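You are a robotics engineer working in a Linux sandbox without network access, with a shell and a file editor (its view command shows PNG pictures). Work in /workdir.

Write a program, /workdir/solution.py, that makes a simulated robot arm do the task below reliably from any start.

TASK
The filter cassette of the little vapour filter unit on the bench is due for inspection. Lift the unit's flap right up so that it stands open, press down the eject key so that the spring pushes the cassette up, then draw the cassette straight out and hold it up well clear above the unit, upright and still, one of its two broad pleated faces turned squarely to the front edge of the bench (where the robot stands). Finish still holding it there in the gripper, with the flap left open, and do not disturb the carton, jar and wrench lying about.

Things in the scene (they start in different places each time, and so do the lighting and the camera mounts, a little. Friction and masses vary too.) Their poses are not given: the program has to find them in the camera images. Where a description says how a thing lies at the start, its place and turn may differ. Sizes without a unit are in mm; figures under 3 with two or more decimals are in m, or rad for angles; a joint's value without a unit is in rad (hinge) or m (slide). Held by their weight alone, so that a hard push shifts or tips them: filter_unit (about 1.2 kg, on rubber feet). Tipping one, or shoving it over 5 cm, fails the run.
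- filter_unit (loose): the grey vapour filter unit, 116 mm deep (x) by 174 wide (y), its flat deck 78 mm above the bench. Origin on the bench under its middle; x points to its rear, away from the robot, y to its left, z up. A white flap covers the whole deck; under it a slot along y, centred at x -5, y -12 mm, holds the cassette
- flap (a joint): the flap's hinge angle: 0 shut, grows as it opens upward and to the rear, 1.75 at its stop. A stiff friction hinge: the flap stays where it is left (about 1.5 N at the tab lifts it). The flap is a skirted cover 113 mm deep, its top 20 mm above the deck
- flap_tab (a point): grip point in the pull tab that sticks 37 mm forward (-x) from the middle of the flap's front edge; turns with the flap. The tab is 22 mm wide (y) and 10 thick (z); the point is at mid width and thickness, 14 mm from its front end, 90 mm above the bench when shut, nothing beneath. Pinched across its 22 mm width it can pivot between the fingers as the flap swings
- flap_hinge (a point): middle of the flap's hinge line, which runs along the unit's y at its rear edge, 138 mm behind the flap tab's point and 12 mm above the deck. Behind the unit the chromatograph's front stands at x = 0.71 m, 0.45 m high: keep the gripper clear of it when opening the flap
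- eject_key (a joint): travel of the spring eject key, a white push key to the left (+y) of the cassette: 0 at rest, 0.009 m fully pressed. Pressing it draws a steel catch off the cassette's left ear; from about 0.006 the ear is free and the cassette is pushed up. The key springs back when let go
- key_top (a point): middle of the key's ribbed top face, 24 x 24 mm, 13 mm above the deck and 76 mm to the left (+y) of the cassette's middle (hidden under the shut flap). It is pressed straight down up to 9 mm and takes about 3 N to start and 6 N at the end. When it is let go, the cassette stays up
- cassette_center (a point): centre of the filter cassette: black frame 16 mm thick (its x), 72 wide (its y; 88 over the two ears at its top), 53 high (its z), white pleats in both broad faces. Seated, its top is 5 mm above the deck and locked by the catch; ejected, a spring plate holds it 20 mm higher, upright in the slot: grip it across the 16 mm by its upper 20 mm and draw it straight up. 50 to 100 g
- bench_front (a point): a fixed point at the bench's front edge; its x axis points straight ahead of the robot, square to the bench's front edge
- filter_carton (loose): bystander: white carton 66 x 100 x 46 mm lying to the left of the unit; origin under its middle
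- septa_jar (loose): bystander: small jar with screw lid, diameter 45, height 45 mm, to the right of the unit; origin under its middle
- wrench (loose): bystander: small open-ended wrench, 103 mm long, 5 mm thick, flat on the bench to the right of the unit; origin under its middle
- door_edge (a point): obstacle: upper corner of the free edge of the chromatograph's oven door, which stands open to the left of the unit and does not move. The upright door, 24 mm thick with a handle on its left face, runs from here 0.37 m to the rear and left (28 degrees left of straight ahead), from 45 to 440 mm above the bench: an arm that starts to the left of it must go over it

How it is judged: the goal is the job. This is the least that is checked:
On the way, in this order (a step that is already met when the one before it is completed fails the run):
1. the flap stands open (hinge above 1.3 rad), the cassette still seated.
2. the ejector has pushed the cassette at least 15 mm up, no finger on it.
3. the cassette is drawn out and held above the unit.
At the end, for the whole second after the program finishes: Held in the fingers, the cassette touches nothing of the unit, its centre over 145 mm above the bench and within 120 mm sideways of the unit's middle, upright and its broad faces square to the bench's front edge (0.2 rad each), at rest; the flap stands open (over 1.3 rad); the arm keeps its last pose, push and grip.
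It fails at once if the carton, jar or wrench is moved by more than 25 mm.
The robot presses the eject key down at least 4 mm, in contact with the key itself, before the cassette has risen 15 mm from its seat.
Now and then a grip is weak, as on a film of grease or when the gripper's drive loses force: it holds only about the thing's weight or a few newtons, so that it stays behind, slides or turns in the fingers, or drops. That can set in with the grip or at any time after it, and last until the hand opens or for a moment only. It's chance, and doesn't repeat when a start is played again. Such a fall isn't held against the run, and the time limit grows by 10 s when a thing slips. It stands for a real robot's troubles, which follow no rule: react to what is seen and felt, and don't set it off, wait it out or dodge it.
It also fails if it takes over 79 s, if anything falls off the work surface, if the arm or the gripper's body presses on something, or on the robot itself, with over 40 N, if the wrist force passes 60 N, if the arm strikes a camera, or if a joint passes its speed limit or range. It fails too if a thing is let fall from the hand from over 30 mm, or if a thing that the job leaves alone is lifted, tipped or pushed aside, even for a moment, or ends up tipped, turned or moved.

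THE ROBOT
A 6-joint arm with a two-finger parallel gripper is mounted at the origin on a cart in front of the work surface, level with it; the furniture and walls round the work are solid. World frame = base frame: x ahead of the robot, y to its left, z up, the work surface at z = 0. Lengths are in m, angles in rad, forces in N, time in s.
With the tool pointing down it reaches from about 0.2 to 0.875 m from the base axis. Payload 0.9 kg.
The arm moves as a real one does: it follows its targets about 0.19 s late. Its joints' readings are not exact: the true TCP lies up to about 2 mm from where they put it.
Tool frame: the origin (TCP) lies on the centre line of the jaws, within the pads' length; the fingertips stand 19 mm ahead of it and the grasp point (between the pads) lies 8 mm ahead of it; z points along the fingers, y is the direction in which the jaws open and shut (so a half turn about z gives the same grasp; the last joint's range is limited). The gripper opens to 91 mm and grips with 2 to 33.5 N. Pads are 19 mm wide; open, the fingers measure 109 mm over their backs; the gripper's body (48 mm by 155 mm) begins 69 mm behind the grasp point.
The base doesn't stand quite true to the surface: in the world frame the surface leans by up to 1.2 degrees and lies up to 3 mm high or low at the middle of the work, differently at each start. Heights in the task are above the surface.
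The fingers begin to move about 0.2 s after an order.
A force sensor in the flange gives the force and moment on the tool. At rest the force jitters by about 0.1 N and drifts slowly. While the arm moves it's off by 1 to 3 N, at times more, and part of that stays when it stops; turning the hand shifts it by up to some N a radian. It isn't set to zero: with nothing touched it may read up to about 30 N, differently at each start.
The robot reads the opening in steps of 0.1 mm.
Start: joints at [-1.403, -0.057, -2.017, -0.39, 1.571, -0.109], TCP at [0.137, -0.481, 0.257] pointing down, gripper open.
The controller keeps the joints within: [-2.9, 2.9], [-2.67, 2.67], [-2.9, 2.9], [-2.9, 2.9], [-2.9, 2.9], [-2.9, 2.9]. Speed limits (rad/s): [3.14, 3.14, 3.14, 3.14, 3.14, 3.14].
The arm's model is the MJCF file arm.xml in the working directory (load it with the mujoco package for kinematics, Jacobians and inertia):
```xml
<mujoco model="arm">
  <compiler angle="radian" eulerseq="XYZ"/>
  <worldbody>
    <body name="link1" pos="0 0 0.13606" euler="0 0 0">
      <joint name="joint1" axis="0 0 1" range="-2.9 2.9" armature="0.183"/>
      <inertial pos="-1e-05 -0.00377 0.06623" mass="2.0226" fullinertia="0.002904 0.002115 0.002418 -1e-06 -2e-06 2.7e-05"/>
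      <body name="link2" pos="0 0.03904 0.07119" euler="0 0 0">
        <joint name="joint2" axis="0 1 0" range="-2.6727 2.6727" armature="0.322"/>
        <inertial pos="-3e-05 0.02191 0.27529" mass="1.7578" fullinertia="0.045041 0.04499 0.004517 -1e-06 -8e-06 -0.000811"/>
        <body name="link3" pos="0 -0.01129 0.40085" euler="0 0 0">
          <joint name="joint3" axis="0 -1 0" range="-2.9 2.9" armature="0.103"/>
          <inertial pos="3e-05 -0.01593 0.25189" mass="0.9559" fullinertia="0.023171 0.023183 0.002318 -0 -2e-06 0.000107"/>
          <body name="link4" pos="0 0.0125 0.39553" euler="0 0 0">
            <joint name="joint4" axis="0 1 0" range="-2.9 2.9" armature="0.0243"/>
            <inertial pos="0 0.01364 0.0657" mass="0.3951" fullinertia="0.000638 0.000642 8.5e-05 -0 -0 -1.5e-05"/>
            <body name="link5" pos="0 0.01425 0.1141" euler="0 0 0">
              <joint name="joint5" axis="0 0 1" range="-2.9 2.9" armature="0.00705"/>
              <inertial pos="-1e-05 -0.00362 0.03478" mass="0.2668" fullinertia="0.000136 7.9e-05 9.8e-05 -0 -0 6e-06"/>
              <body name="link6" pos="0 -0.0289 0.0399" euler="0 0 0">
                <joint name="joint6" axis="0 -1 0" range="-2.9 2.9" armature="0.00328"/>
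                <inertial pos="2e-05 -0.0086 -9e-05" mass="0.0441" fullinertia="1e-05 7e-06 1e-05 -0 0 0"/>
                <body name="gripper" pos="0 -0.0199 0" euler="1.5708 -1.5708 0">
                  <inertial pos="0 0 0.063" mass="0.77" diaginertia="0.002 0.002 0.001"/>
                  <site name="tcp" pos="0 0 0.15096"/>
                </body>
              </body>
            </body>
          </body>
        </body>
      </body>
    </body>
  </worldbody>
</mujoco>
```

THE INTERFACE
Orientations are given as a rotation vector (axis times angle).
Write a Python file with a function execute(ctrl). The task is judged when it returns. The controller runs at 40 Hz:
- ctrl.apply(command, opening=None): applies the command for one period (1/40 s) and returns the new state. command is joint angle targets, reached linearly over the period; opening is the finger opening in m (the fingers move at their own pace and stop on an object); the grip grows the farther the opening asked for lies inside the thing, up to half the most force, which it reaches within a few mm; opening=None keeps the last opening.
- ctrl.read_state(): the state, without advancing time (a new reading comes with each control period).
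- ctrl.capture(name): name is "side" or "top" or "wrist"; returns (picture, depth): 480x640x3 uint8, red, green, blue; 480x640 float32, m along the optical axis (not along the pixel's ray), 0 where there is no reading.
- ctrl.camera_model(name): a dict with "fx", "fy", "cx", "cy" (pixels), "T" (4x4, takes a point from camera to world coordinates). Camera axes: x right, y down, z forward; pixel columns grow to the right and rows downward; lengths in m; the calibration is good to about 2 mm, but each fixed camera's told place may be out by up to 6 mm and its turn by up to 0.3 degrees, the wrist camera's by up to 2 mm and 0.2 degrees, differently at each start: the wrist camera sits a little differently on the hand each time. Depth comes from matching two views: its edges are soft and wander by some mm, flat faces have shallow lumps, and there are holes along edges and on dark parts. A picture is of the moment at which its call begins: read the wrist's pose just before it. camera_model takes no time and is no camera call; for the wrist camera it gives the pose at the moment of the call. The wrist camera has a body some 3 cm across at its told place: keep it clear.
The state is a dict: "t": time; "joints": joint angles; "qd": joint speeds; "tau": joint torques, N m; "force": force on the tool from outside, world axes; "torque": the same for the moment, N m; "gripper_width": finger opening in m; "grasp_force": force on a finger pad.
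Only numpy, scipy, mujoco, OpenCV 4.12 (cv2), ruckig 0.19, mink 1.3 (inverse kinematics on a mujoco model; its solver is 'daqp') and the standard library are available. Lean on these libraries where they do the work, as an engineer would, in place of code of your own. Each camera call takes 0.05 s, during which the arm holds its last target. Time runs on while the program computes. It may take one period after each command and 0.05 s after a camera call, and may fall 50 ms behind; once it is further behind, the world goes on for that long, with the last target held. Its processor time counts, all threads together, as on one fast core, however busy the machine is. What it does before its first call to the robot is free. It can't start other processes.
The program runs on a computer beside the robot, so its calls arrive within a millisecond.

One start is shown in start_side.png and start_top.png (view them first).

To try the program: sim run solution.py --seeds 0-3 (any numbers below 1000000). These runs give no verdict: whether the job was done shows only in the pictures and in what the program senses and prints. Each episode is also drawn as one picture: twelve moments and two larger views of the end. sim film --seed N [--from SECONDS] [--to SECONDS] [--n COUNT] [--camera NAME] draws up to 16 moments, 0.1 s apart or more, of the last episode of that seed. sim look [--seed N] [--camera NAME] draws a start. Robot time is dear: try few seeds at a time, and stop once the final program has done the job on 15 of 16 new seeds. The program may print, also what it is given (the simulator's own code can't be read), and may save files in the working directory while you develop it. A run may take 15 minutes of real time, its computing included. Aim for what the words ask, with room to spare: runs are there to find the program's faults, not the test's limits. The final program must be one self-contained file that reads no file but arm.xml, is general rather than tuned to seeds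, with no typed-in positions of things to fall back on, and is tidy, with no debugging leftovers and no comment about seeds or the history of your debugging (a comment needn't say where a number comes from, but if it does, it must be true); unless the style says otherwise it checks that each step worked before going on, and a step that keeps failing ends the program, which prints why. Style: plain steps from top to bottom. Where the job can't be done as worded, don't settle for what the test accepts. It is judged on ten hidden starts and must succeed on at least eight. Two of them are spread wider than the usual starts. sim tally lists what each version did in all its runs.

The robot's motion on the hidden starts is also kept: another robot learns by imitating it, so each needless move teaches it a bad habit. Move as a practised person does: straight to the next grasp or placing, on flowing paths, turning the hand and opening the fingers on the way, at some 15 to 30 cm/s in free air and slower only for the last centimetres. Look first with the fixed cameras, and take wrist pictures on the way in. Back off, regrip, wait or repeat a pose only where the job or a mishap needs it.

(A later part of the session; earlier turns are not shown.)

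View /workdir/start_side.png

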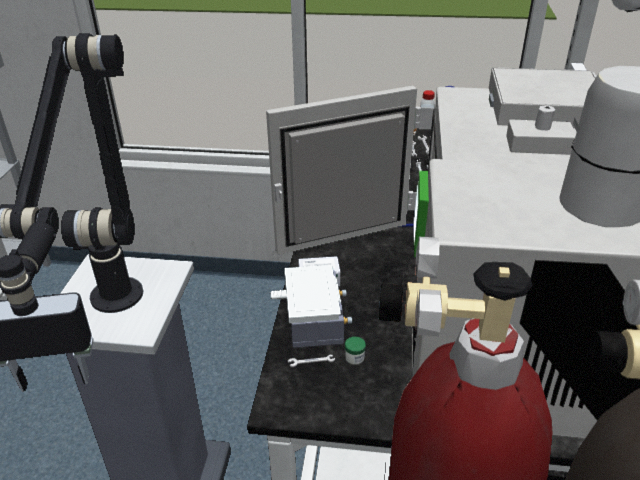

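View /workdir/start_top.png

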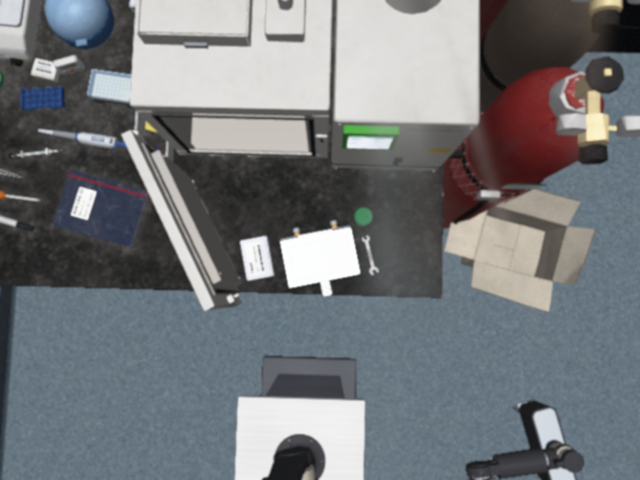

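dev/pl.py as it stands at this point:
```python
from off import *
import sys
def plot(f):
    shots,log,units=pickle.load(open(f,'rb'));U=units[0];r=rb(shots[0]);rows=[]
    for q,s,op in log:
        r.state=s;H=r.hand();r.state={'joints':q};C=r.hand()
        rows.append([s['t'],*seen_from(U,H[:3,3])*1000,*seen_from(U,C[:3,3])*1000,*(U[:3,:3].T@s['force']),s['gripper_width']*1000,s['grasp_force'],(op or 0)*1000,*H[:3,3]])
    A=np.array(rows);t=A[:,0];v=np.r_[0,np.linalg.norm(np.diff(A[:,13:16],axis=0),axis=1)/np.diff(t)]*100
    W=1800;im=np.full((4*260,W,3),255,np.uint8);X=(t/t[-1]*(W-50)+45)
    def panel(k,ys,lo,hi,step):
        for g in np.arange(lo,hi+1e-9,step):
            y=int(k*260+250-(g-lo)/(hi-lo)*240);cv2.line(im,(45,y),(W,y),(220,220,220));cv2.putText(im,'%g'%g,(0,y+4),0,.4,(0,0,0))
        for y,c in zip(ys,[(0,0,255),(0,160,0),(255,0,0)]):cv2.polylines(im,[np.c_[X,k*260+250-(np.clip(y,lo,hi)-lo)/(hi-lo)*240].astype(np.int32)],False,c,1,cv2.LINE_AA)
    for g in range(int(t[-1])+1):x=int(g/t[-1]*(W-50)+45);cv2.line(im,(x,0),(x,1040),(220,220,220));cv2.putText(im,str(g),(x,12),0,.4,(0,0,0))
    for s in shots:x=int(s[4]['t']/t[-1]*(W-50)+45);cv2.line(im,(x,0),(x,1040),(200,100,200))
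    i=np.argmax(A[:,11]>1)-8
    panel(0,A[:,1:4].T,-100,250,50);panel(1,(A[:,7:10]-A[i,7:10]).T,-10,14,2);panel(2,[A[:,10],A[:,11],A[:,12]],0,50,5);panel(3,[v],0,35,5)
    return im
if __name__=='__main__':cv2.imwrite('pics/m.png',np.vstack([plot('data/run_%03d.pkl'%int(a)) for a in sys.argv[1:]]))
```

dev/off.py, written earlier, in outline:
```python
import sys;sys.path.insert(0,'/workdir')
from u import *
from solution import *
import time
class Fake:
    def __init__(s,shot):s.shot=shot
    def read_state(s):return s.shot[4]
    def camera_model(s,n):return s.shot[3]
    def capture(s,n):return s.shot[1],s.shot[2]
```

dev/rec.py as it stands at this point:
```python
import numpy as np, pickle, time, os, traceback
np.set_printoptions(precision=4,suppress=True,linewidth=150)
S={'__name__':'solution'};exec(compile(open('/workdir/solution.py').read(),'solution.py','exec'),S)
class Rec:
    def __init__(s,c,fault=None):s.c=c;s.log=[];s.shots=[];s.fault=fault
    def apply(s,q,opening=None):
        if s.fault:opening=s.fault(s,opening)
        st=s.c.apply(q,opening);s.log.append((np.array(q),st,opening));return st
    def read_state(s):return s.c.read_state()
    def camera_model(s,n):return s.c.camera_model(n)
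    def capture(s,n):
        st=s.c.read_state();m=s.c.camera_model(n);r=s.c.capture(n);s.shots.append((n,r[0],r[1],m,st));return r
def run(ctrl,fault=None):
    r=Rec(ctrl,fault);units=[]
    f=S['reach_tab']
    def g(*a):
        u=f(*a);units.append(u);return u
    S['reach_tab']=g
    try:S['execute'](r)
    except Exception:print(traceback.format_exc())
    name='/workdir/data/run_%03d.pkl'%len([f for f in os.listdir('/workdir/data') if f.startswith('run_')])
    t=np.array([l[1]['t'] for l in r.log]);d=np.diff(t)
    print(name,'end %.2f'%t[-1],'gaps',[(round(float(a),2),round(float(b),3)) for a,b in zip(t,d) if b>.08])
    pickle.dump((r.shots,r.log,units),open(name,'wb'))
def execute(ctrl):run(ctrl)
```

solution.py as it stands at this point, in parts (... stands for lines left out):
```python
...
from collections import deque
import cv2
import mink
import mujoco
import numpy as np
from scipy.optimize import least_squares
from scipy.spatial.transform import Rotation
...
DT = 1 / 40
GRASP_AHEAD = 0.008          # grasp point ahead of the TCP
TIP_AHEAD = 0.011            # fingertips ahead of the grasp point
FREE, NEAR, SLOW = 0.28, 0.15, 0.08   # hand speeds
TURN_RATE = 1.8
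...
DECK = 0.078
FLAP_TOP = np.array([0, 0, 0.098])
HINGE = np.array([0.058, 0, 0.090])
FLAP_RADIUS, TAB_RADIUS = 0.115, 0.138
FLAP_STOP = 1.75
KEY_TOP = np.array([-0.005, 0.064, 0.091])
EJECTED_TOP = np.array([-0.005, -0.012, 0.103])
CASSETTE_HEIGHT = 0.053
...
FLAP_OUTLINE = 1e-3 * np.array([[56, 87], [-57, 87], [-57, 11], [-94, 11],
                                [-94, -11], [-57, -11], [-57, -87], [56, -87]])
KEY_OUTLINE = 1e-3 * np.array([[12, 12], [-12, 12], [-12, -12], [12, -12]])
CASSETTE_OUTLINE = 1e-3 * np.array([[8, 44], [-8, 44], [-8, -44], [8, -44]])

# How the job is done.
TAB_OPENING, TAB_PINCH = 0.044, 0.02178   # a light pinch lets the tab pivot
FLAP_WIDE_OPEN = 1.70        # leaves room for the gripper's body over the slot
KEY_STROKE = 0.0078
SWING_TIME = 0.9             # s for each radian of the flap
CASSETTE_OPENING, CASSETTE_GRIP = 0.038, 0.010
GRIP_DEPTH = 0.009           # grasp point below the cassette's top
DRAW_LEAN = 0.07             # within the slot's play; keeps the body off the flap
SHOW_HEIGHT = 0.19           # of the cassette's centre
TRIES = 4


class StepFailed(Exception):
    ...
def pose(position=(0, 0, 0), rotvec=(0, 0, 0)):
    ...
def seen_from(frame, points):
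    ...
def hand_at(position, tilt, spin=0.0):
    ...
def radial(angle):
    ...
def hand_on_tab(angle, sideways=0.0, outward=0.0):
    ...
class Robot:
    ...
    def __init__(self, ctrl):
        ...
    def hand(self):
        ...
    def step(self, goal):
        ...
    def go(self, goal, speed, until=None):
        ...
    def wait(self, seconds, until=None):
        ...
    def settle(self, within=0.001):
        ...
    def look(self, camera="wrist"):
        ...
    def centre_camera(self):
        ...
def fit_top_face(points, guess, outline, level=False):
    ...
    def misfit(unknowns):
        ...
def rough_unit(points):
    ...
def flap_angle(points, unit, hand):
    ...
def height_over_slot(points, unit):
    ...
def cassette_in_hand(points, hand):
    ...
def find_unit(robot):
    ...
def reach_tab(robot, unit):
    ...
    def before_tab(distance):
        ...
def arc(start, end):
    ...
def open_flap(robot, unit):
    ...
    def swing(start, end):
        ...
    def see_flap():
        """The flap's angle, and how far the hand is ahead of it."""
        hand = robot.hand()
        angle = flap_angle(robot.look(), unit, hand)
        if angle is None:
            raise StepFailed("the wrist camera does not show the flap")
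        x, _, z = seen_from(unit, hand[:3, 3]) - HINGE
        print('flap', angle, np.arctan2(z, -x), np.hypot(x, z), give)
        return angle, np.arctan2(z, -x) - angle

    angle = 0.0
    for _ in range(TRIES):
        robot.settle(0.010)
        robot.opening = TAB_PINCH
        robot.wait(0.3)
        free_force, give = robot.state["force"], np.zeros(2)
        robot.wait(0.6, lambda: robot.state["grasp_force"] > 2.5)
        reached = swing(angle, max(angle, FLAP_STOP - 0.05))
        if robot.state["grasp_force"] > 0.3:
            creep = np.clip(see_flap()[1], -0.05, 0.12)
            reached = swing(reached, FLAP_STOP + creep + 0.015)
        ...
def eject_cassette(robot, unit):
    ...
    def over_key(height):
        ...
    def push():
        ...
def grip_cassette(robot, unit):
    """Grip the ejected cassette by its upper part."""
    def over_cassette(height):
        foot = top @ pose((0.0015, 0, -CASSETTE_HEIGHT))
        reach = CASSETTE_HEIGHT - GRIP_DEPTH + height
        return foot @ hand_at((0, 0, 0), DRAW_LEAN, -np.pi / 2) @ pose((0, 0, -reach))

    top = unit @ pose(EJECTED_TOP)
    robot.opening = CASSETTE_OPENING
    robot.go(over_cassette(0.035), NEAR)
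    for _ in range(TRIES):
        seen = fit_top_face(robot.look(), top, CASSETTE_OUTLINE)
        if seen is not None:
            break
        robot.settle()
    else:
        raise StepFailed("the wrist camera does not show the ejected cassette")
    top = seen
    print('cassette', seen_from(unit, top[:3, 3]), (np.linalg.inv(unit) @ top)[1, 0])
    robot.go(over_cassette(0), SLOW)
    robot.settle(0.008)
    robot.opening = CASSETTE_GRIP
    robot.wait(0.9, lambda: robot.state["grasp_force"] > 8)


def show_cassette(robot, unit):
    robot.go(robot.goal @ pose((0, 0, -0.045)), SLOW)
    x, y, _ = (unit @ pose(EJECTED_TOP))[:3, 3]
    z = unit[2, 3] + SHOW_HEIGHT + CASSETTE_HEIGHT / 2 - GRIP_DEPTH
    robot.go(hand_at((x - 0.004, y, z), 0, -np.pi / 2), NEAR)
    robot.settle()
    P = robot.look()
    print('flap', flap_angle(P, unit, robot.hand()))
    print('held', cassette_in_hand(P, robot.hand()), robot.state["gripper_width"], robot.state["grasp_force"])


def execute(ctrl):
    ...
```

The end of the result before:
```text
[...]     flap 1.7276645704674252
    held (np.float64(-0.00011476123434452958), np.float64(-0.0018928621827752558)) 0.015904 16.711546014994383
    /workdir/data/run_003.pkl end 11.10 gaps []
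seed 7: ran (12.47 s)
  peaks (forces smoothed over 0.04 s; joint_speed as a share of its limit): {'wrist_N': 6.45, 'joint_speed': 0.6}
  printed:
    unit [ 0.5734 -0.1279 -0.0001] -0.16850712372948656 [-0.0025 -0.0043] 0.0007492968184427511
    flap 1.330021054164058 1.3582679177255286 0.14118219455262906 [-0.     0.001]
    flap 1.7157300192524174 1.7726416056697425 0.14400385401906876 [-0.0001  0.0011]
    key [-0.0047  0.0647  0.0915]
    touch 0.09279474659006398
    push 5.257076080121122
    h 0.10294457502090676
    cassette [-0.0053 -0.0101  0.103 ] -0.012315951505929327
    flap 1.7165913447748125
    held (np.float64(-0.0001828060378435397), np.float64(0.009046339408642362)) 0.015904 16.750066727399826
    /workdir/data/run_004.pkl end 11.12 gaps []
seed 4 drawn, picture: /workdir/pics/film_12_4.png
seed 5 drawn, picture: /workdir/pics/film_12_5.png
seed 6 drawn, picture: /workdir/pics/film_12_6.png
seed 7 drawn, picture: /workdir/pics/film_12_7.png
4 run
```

```bash
cd /workdir; python dev/pl.py 3 4
```

View /workdir/pics/m.png

View /workdir/pics/film_12_7.png

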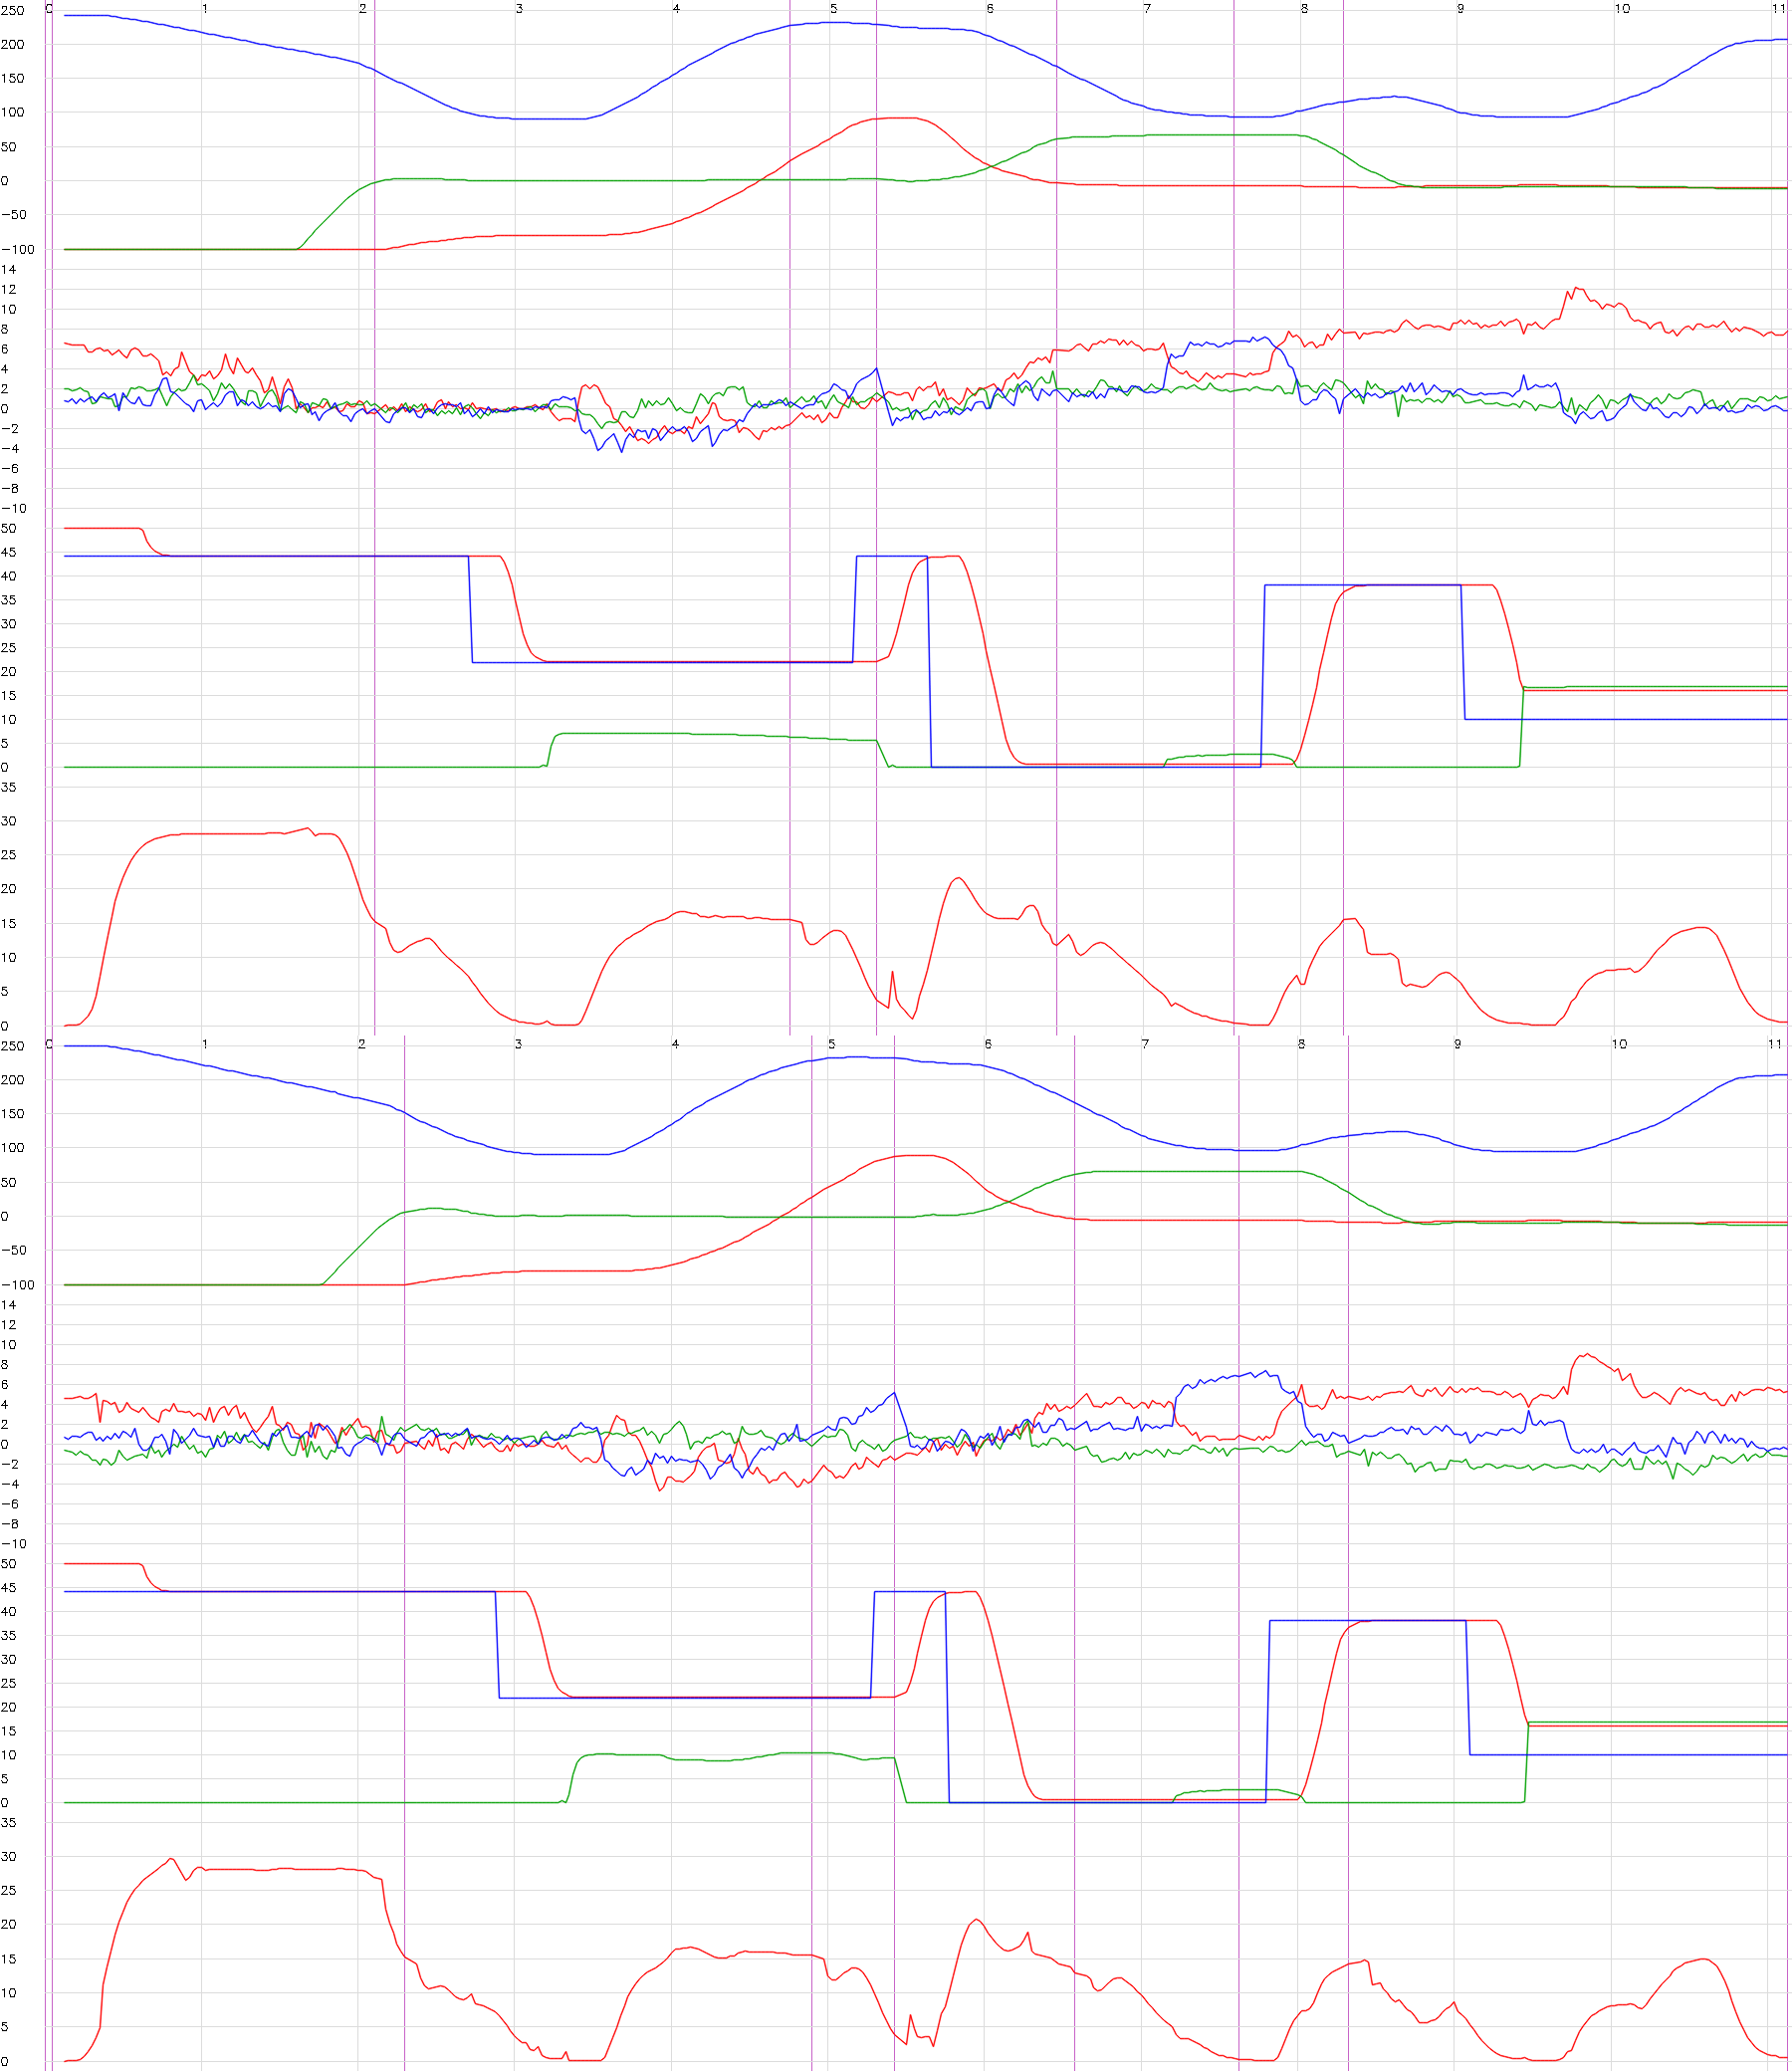

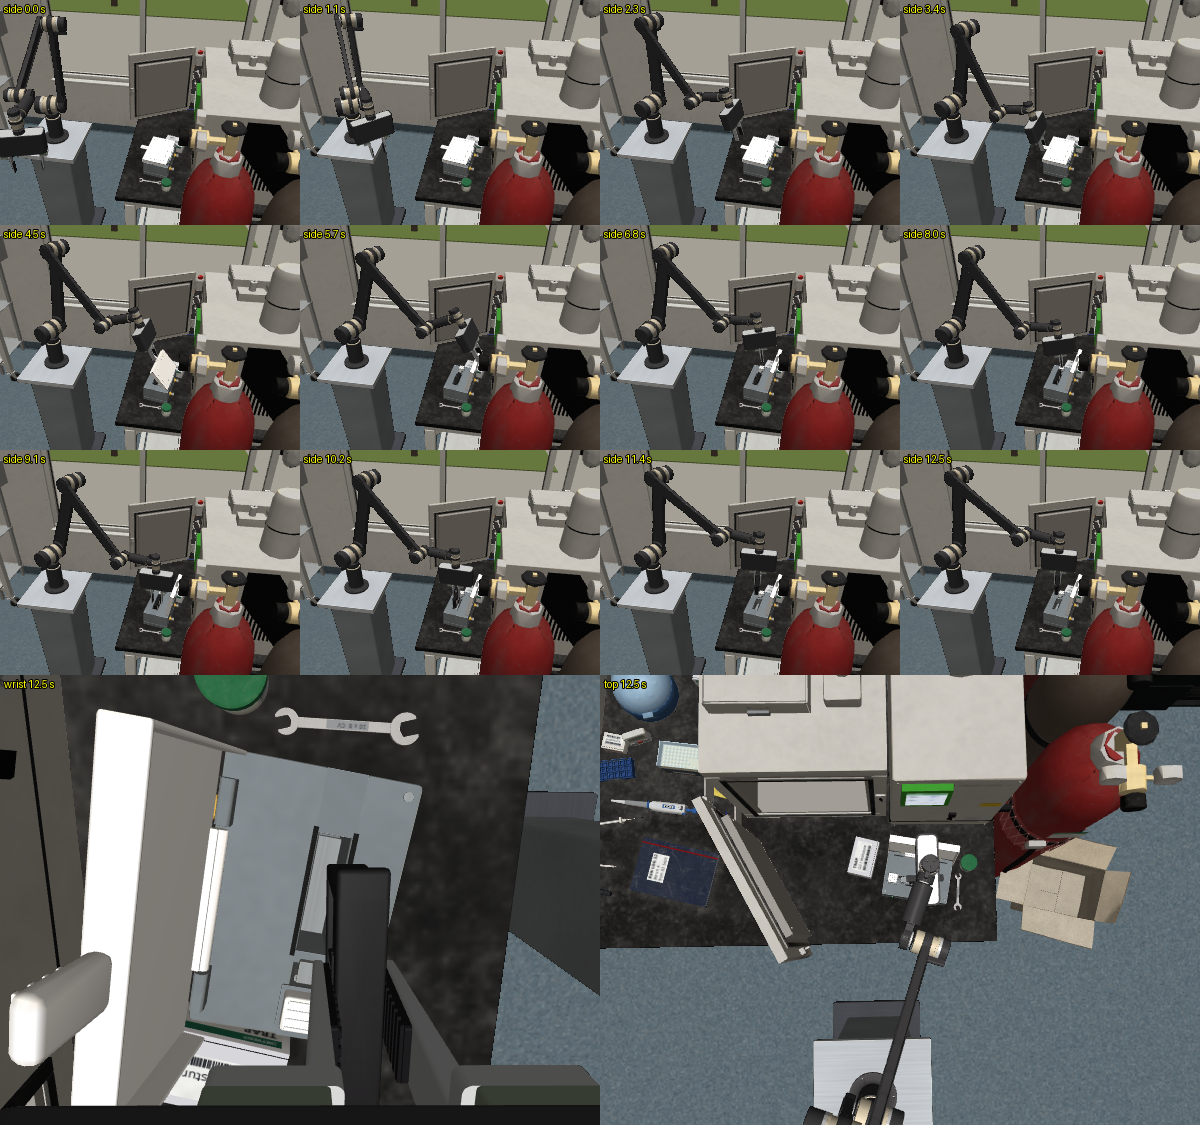

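```bash
cd /workdir; cat > dev/g.py <<'E'
from off import *
for f in sys.argv[1:]:
    shots,log,units=pickle.load(open('data/run_%03d.pkl'%int(f),'rb'));U=units[0]
    out=[]
    for s in shots[-4:]:
        r=rb(s);L=seen_from(U,r.look()).reshape(-1,3)
        k=(L[:,0]>.055)&(L[:,0]<.1)&(abs(L[:,1])<.06)&(L[:,2]>.105)&(L[:,2]<.165)
        d=(L[:,1]>-.07)&(abs(L[:,1])<.07)&(abs(L[:,2]-.078)<.004)&(((L[:,0]>.015)&(L[:,0]<.04))|((L[:,0]>-.04)&(L[:,0]<-.025)))
        if k.sum()<200:continue
        a=np.linalg.lstsq(np.c_[L[k,2]-.09,L[k,1],np.ones(k.sum())],L[k,0],rcond=None)[0]
        b=np.linalg.lstsq(np.c_[L[d,:2],np.ones(d.sum())],L[d,2],rcond=None)[0]
        e=(L[:,0]>.055)&(L[:,0]<.1)&(abs(L[:,1])<.07)&(abs(L[:,1])>.02)&(L[:,2]>.199)&(L[:,2]<.21)
        out.append('ang %.3f x0 %.1f edge %.1f|'%(np.pi/2+np.arctan(a[0])+b[0],a[2]*1000,np.percentile(L[e,0],2)*1000 if e.sum()>50 else 0))
    print(f,*out)
E
python dev/g.py 0 1 2 3 4 5
python - <<'E'
import pickle,cv2,numpy as np
ims=[]
for f in (2,3,4,5):
    shots,log,units=pickle.load(open('/workdir/data/run_%03d.pkl'%f,'rb'))
    ims.append(np.vstack([shots[i][1][...,::-1] for i in (3,4,5)]))
cv2.imwrite('/workdir/pics/m.png',cv2.resize(np.hstack(ims),None,fx=.75,fy=.75))
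E
```

View /workdir/pics/m.png

```text
0 ang 1.733 x0 63.5 edge 67.4| ang 1.731 x0 63.2 edge 0.0| ang 1.732 x0 63.6 edge 0.0| ang 1.723 x0 65.3 edge 69.2|
1 ang 1.727 x0 64.0 edge 67.4| ang 1.727 x0 63.9 edge 0.0| ang 1.725 x0 64.7 edge 0.0| ang 1.730 x0 64.2 edge 68.3|
2 ang 1.728 x0 62.4 edge 66.2| ang 1.727 x0 62.3 edge 0.0| ang 1.726 x0 62.5 edge 0.0| ang 1.734 x0 62.9 edge 67.5|
3 ang 1.730 x0 63.5 edge 67.1| ang 1.729 x0 63.4 edge 0.0| ang 1.727 x0 63.8 edge 0.0| ang 1.738 x0 64.7 edge 68.8|
4 ang 1.728 x0 64.4 edge 68.3| ang 1.726 x0 64.5 edge 0.0| ang 1.727 x0 64.8 edge 0.0| ang 1.723 x0 65.8 edge 68.6|
5 ang 1.726 x0 63.9 edge 67.2| ang 1.729 x0 63.5 edge 0.0| ang 1.726 x0 63.8 edge 0.0| ang 1.730 x0 64.2 edge 68.8|
```

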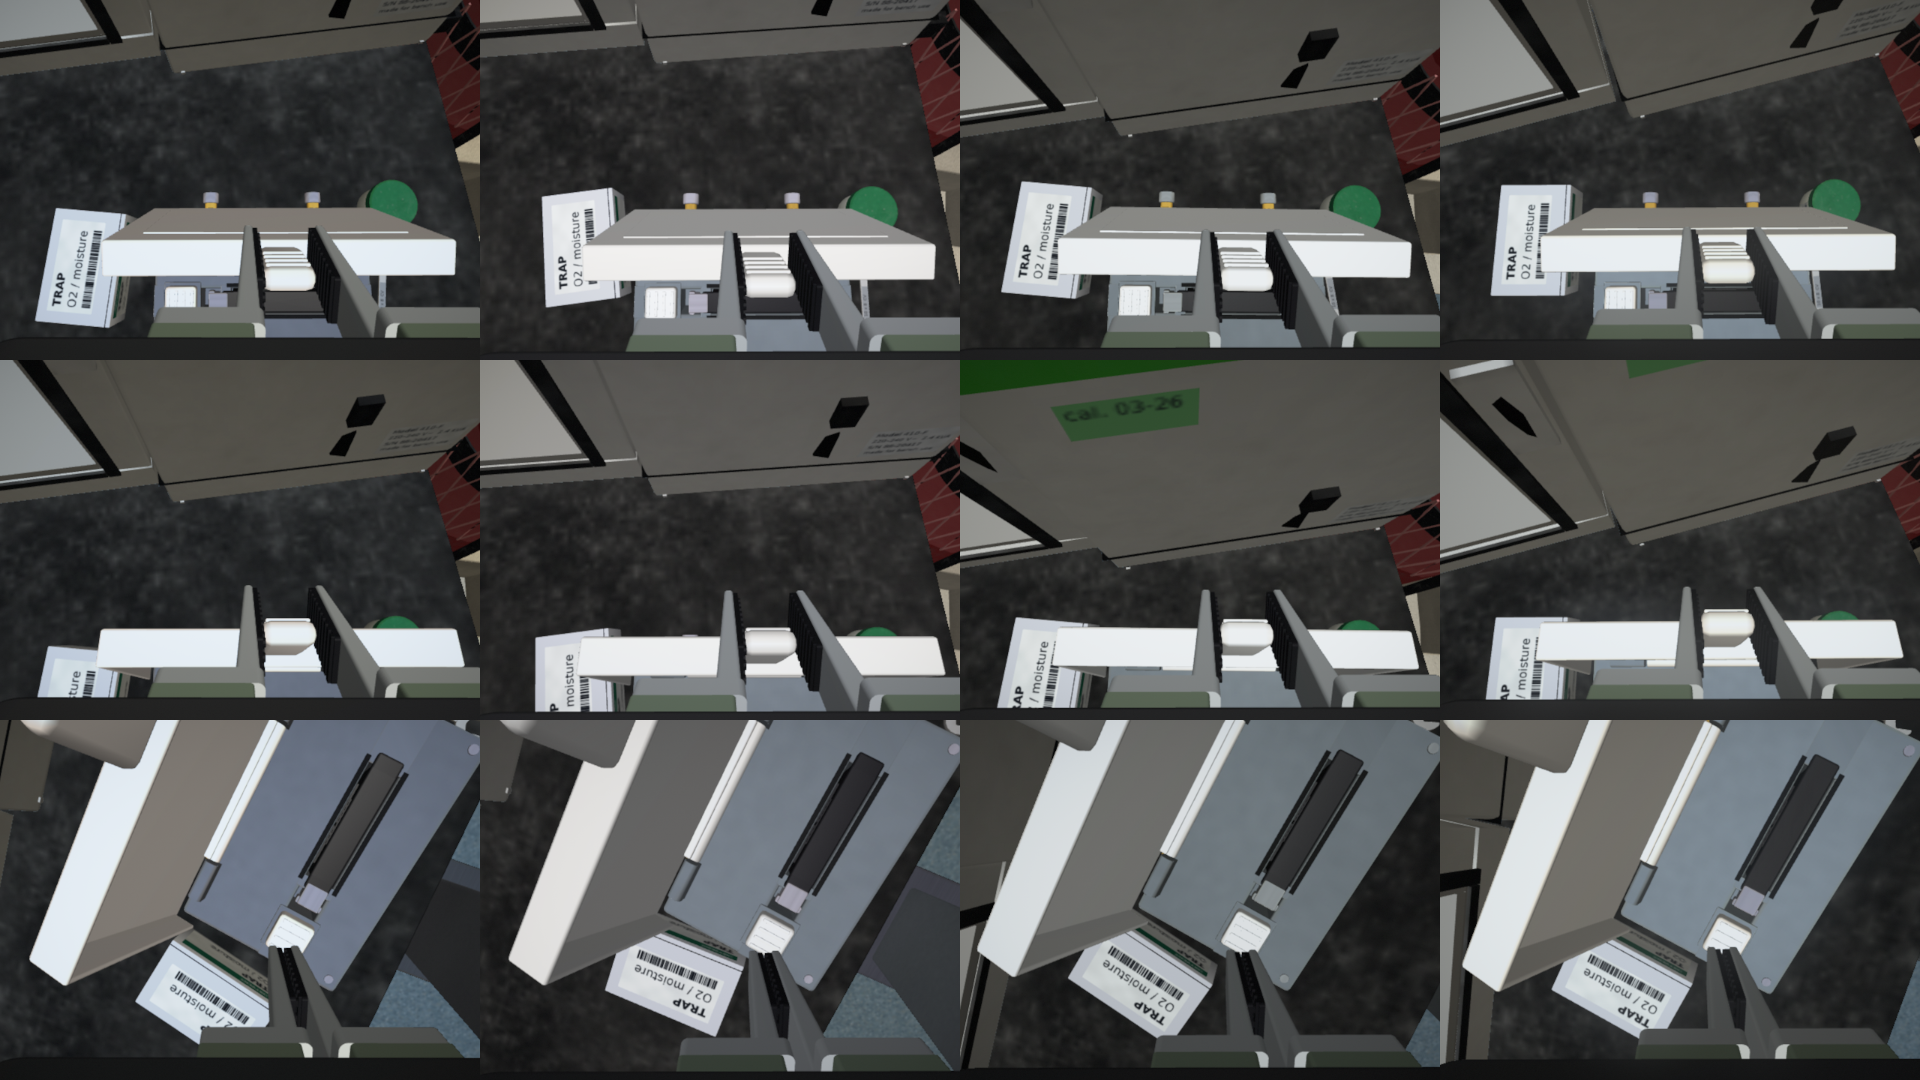

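```bash
cd /workdir; python - <<'E'
s=open('solution.py').read()
def rep(a,b):
    global s
    assert s.count(a)==1,a
    s=s.replace(a,b)
rep("FLAP_STOP + creep + 0.015","FLAP_STOP + creep")
rep("FLAP_WIDE_OPEN = 1.70 ","FLAP_WIDE_OPEN = 1.68 ")
a=s.index('def show_cassette(')
s=s[:a]+'''def draw_cassette(robot, unit):
    """Draw the gripped cassette out and hold it up. If it slips it is put back,
    or is gone from the fingers, and False is returned."""
    def weak():
        return robot.state["grasp_force"] < FIRM_GRIP

    def empty():
        return robot.state["gripper_width"] < 0.013

    def slip():
        """How the cassette has moved in the hand; None if it has not."""
        hand = robot.hand()
        slide, turn = cassette_in_hand(robot.look(), hand) or (0.02, 0.0)
        print('slip', slide, turn, robot.state["grasp_force"])
        if abs(slide) < 0.003 and abs(turn) < 0.08 and not weak():
            return None
        return pose((0, 0, slide), (0, -turn, 0))

    gripped = robot.goal
    drawn = pose((0, 0, -0.045))
    x, y, _ = (unit @ pose(EJECTED_TOP))[:3, 3]
    z = unit[2, 3] + SHOW_HEIGHT + CASSETTE_HEIGHT / 2 - GRIP_DEPTH

    robot.go(gripped @ drawn, SLOW, weak)
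    slipped = slip()
    if slipped is None:
        if robot.go(hand_at((x, y, z), 0, -np.pi / 2), NEAR, weak):
            robot.settle()
        slipped = slip()
        if slipped is None:
            return True

    if not empty():
        print("The cassette is slipping; putting it back to grip it again.")
        if seen_from(gripped, robot.goal[:3, 3])[2] < -0.05:
            robot.go(gripped @ drawn @ np.linalg.inv(slipped), NEAR, empty)
            robot.settle(0.003)
        free_force = robot.state["force"][2]
        if not empty():
            robot.go(gripped @ np.linalg.inv(slipped), 0.05,
                     lambda: empty() or robot.state["force"][2] - free_force > 8)
        robot.settle(0.002)
    robot.opening = CASSETTE_OPENING
    robot.wait(0.4)
    return False


def execute(ctrl):
    robot = Robot(ctrl)
    try:
        unit = find_unit(robot)
        unit = reach_tab(robot, unit)
        open_flap(robot, unit)
        robot.go(unit @ hand_at((0.02, 0.012, 0.222), 0.4, -0.3), FREE)
        eject_cassette(robot, unit)
        for _ in range(TRIES):
            grip_cassette(robot, unit)
            if draw_cassette(robot, unit):
                return
            robot.go(unit @ hand_at((-0.015, -0.012, 0.15), 0.15, -np.pi / 2), NEAR)
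            robot.settle(0.005)
            h = height_over_slot(robot.look(), unit)
            robot.look('top'); robot.look('side')
            print('after', h)
            if abs(h - 0.083) < 0.003:
                eject_cassette(robot, unit)
    except StepFailed as reason:
        print(f"Stopped: {reason}.")
        robot.settle()
'''
rep("TRIES = 4","FIRM_GRIP = 8.0\nTRIES = 4")
open('solution.py','w').write(s)
E
cat > dev/inj.py <<'E'
exec(open('/workdir/dev/rec.py').read().replace('def execute(ctrl):run(ctrl)',''))
import json, mujoco
M=mujoco.MjModel.from_xml_path('/workdir/arm.xml');D=mujoco.MjData(M)
def execute(ctrl):
    import fcntl
    with open('/workdir/dev/faults.json','r+') as f:
        fcntl.flock(f,fcntl.LOCK_EX);L=json.load(f);what,z,op,dur=L.pop(0);f.seek(0);f.truncate();json.dump(L,f)
    print('FAULT',what,z,op,dur);t0=[None];done=[False]
    def fault(r,opening):
        st=r.c.read_state();D.qpos[:]=st['joints'];mujoco.mj_kinematics(M,D)
        on=opening is not None and (abs(opening-S['TAB_PINCH'])<1e-6 if what=='tab' else opening==S['CASSETTE_GRIP'])
        if t0[0] is None and on and D.site_xpos[0,2]>z and (z==0 or st['grasp_force']>2):t0[0]=st['t']
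        if t0[0] is not None and not on:done[0]=True
        if t0[0] is not None and not done[0] and st['t']<t0[0]+dur:return op
        return opening
    run(ctrl,fault)
E
echo '[["cas",0.105,0.018,0.25],["cas",0.135,0.018,0.25],["cas",0.175,0.018,0.25],["tab",0.13,0.0225,9]]' > dev/faults.json; sim run dev/inj.py --seeds 8-11
```

```text
seed 8: ran (16.22 s)
  peaks (forces smoothed over 0.04 s; joint_speed as a share of its limit): {'wrist_N': 6.62, 'joint_speed': 0.6}
  printed:
    FAULT cas 0.105 0.018 0.25
    flap 1.30903350543875 1.357786771456605 0.14020819604160284 [0.0021 0.001 ]
    flap 1.7016694022494114 1.782676898912349 0.1433725558979529 [0.0022 0.0012]
    key [-0.0056  0.0665  0.0898]
    touch 0.0901504047654216
    push 5.219555272776331
    h 0.10199166470603245
    cassette [-0.0051 -0.0088  0.1021] 0.0003112366081445098
    slip -0.00020864198461196214 0.0032149358596139945 16.725017242133617
    slip 0.02379676055603356 -0.022176360451906203 0.0
    The cassette is slipping; putting it back to grip it again.
    after 0.10220477981201113
    cassette [-0.0039 -0.0081  0.1022] 0.0028324003327444957
    slip -8.92220346682647e-06 0.005409350366706967 16.65473818749888
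    slip 0.0001645715974089041 0.0010904457215610106 16.658110097050667
    /workdir/data/run_008.pkl end 14.88 gaps [(11.78, 0.175)]
seed 9: ran (25.6 s)
  peaks (forces smoothed over 0.04 s; joint_speed as a share of its limit): {'wrist_N': 27.87, 'joint_speed': 0.58}
  printed:
    FAULT cas 0.175 0.018 0.25
    flap 1.3201161233079572 1.3571692305634524 0.1404876585423478 [0.0014 0.0009]
    flap 1.7102788290624809 1.7700881772708024 0.14285233359841662 [0.0014 0.001 ]
    key [-0.0069  0.0661  0.0895]
    touch 0.09083143733421467
    push 4.821132001264913
    h 0.10201951399586409
    cassette [-0.0061 -0.0096  0.1021] 0.005231111099722843
    slip -0.00011996501955551658 0.0028270289820562775 16.712788827717304
    slip 0.02 0.0 0.0
    after 0.11159232145155579
    cassette [-0.0067 -0.0157  0.1037] -0.07728348636219605
    slip -0.06611496003254756 1.1774636253591477 15.800194003240904
    The cassette is slipping; putting it back to grip it again.
    after 0.11203829554162728
    cassette [-0.0037 -0.0223  0.103 ] -0.05315232133185533
    slip -0.04746350638169852 0.8622484257539224 16.328803971773596
    The cassette is slipping; putting it back to grip it again.
    after 0.11683040661894903
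    Stopped: the wrist camera does not show the ejected cassette.
    /workdir/data/run_009.pkl end 24.30 gaps [(12.93, 0.175), (18.12, 0.175), (23.2, 0.175)]
seed 10: ran (15.55 s)
  peaks (forces smoothed over 0.04 s; joint_speed as a share of its limit): {'wrist_N': 6.93, 'joint_speed': 0.6}
  printed:
    FAULT tab 0.13 0.0225 9
    flap 0.46770058382330937 0.8430977597667393 0.13860107214276463 [-0.0003  0.0007]
    The flap stayed behind at 0.47 rad; taking the tab again.
    flap 1.317616340748708 1.3558111582905314 0.14061064047712205 [0.     0.0012]
    flap 1.7115242795602439 1.7682625310225388 0.14304370428817142 [0.0001 0.0013]
    key [-0.0052  0.0665  0.0895]
    touch 0.09206875582939274
    push 6.3939347966782805
    h 0.10205803504339978
    cassette [-0.005  -0.0089  0.1023] -0.002709593438143335
    slip -0.0004301437355160101 0.004451312110274963 16.6906264051795
    slip 0.002463807378087295 0.02624152192550177 16.75038032233715
    /workdir/data/run_006.pkl end 14.20 gaps []
seed 11: ran (15.0 s)
  peaks (forces smoothed over 0.04 s; joint_speed as a share of its limit): {'wrist_N': 6.85, 'joint_speed': 0.6}
  printed:
    FAULT cas 0.135 0.018 0.25
    flap 1.3160026645852123 1.3572211650295365 0.14048118729497772 [0.0008 0.0011]
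    flap 1.712704624715412 1.771332597439 0.14307268367018608 [0.0008 0.0013]
    key [-0.0059  0.0679  0.0897]
    touch 0.0934073214835783
    push 4.803557935183954
    h 0.09372487475345298
    h 0.10261054223282826
    cassette [-0.0052 -0.0073  0.1027] -0.002168447962261522
    slip -0.000670775893608656 0.009245647476324788 16.70829802751541
    slip 0.0008521990275778303 0.012195728244835195 0.0
    The cassette is slipping; putting it back to grip it again.
    after 0.08960567584094274
    Stopped: the wrist camera does not show the ejected cassette.
    /workdir/data/run_007.pkl end 13.70 gaps [(12.62, 0.175)]
seed 8 drawn, picture: /workdir/pics/film_16_8.png
seed 9 drawn, picture: /workdir/pics/film_16_9.png
seed 10 drawn, picture: /workdir/pics/film_16_10.png
seed 11 drawn, picture: /workdir/pics/film_16_11.png
4 run
```

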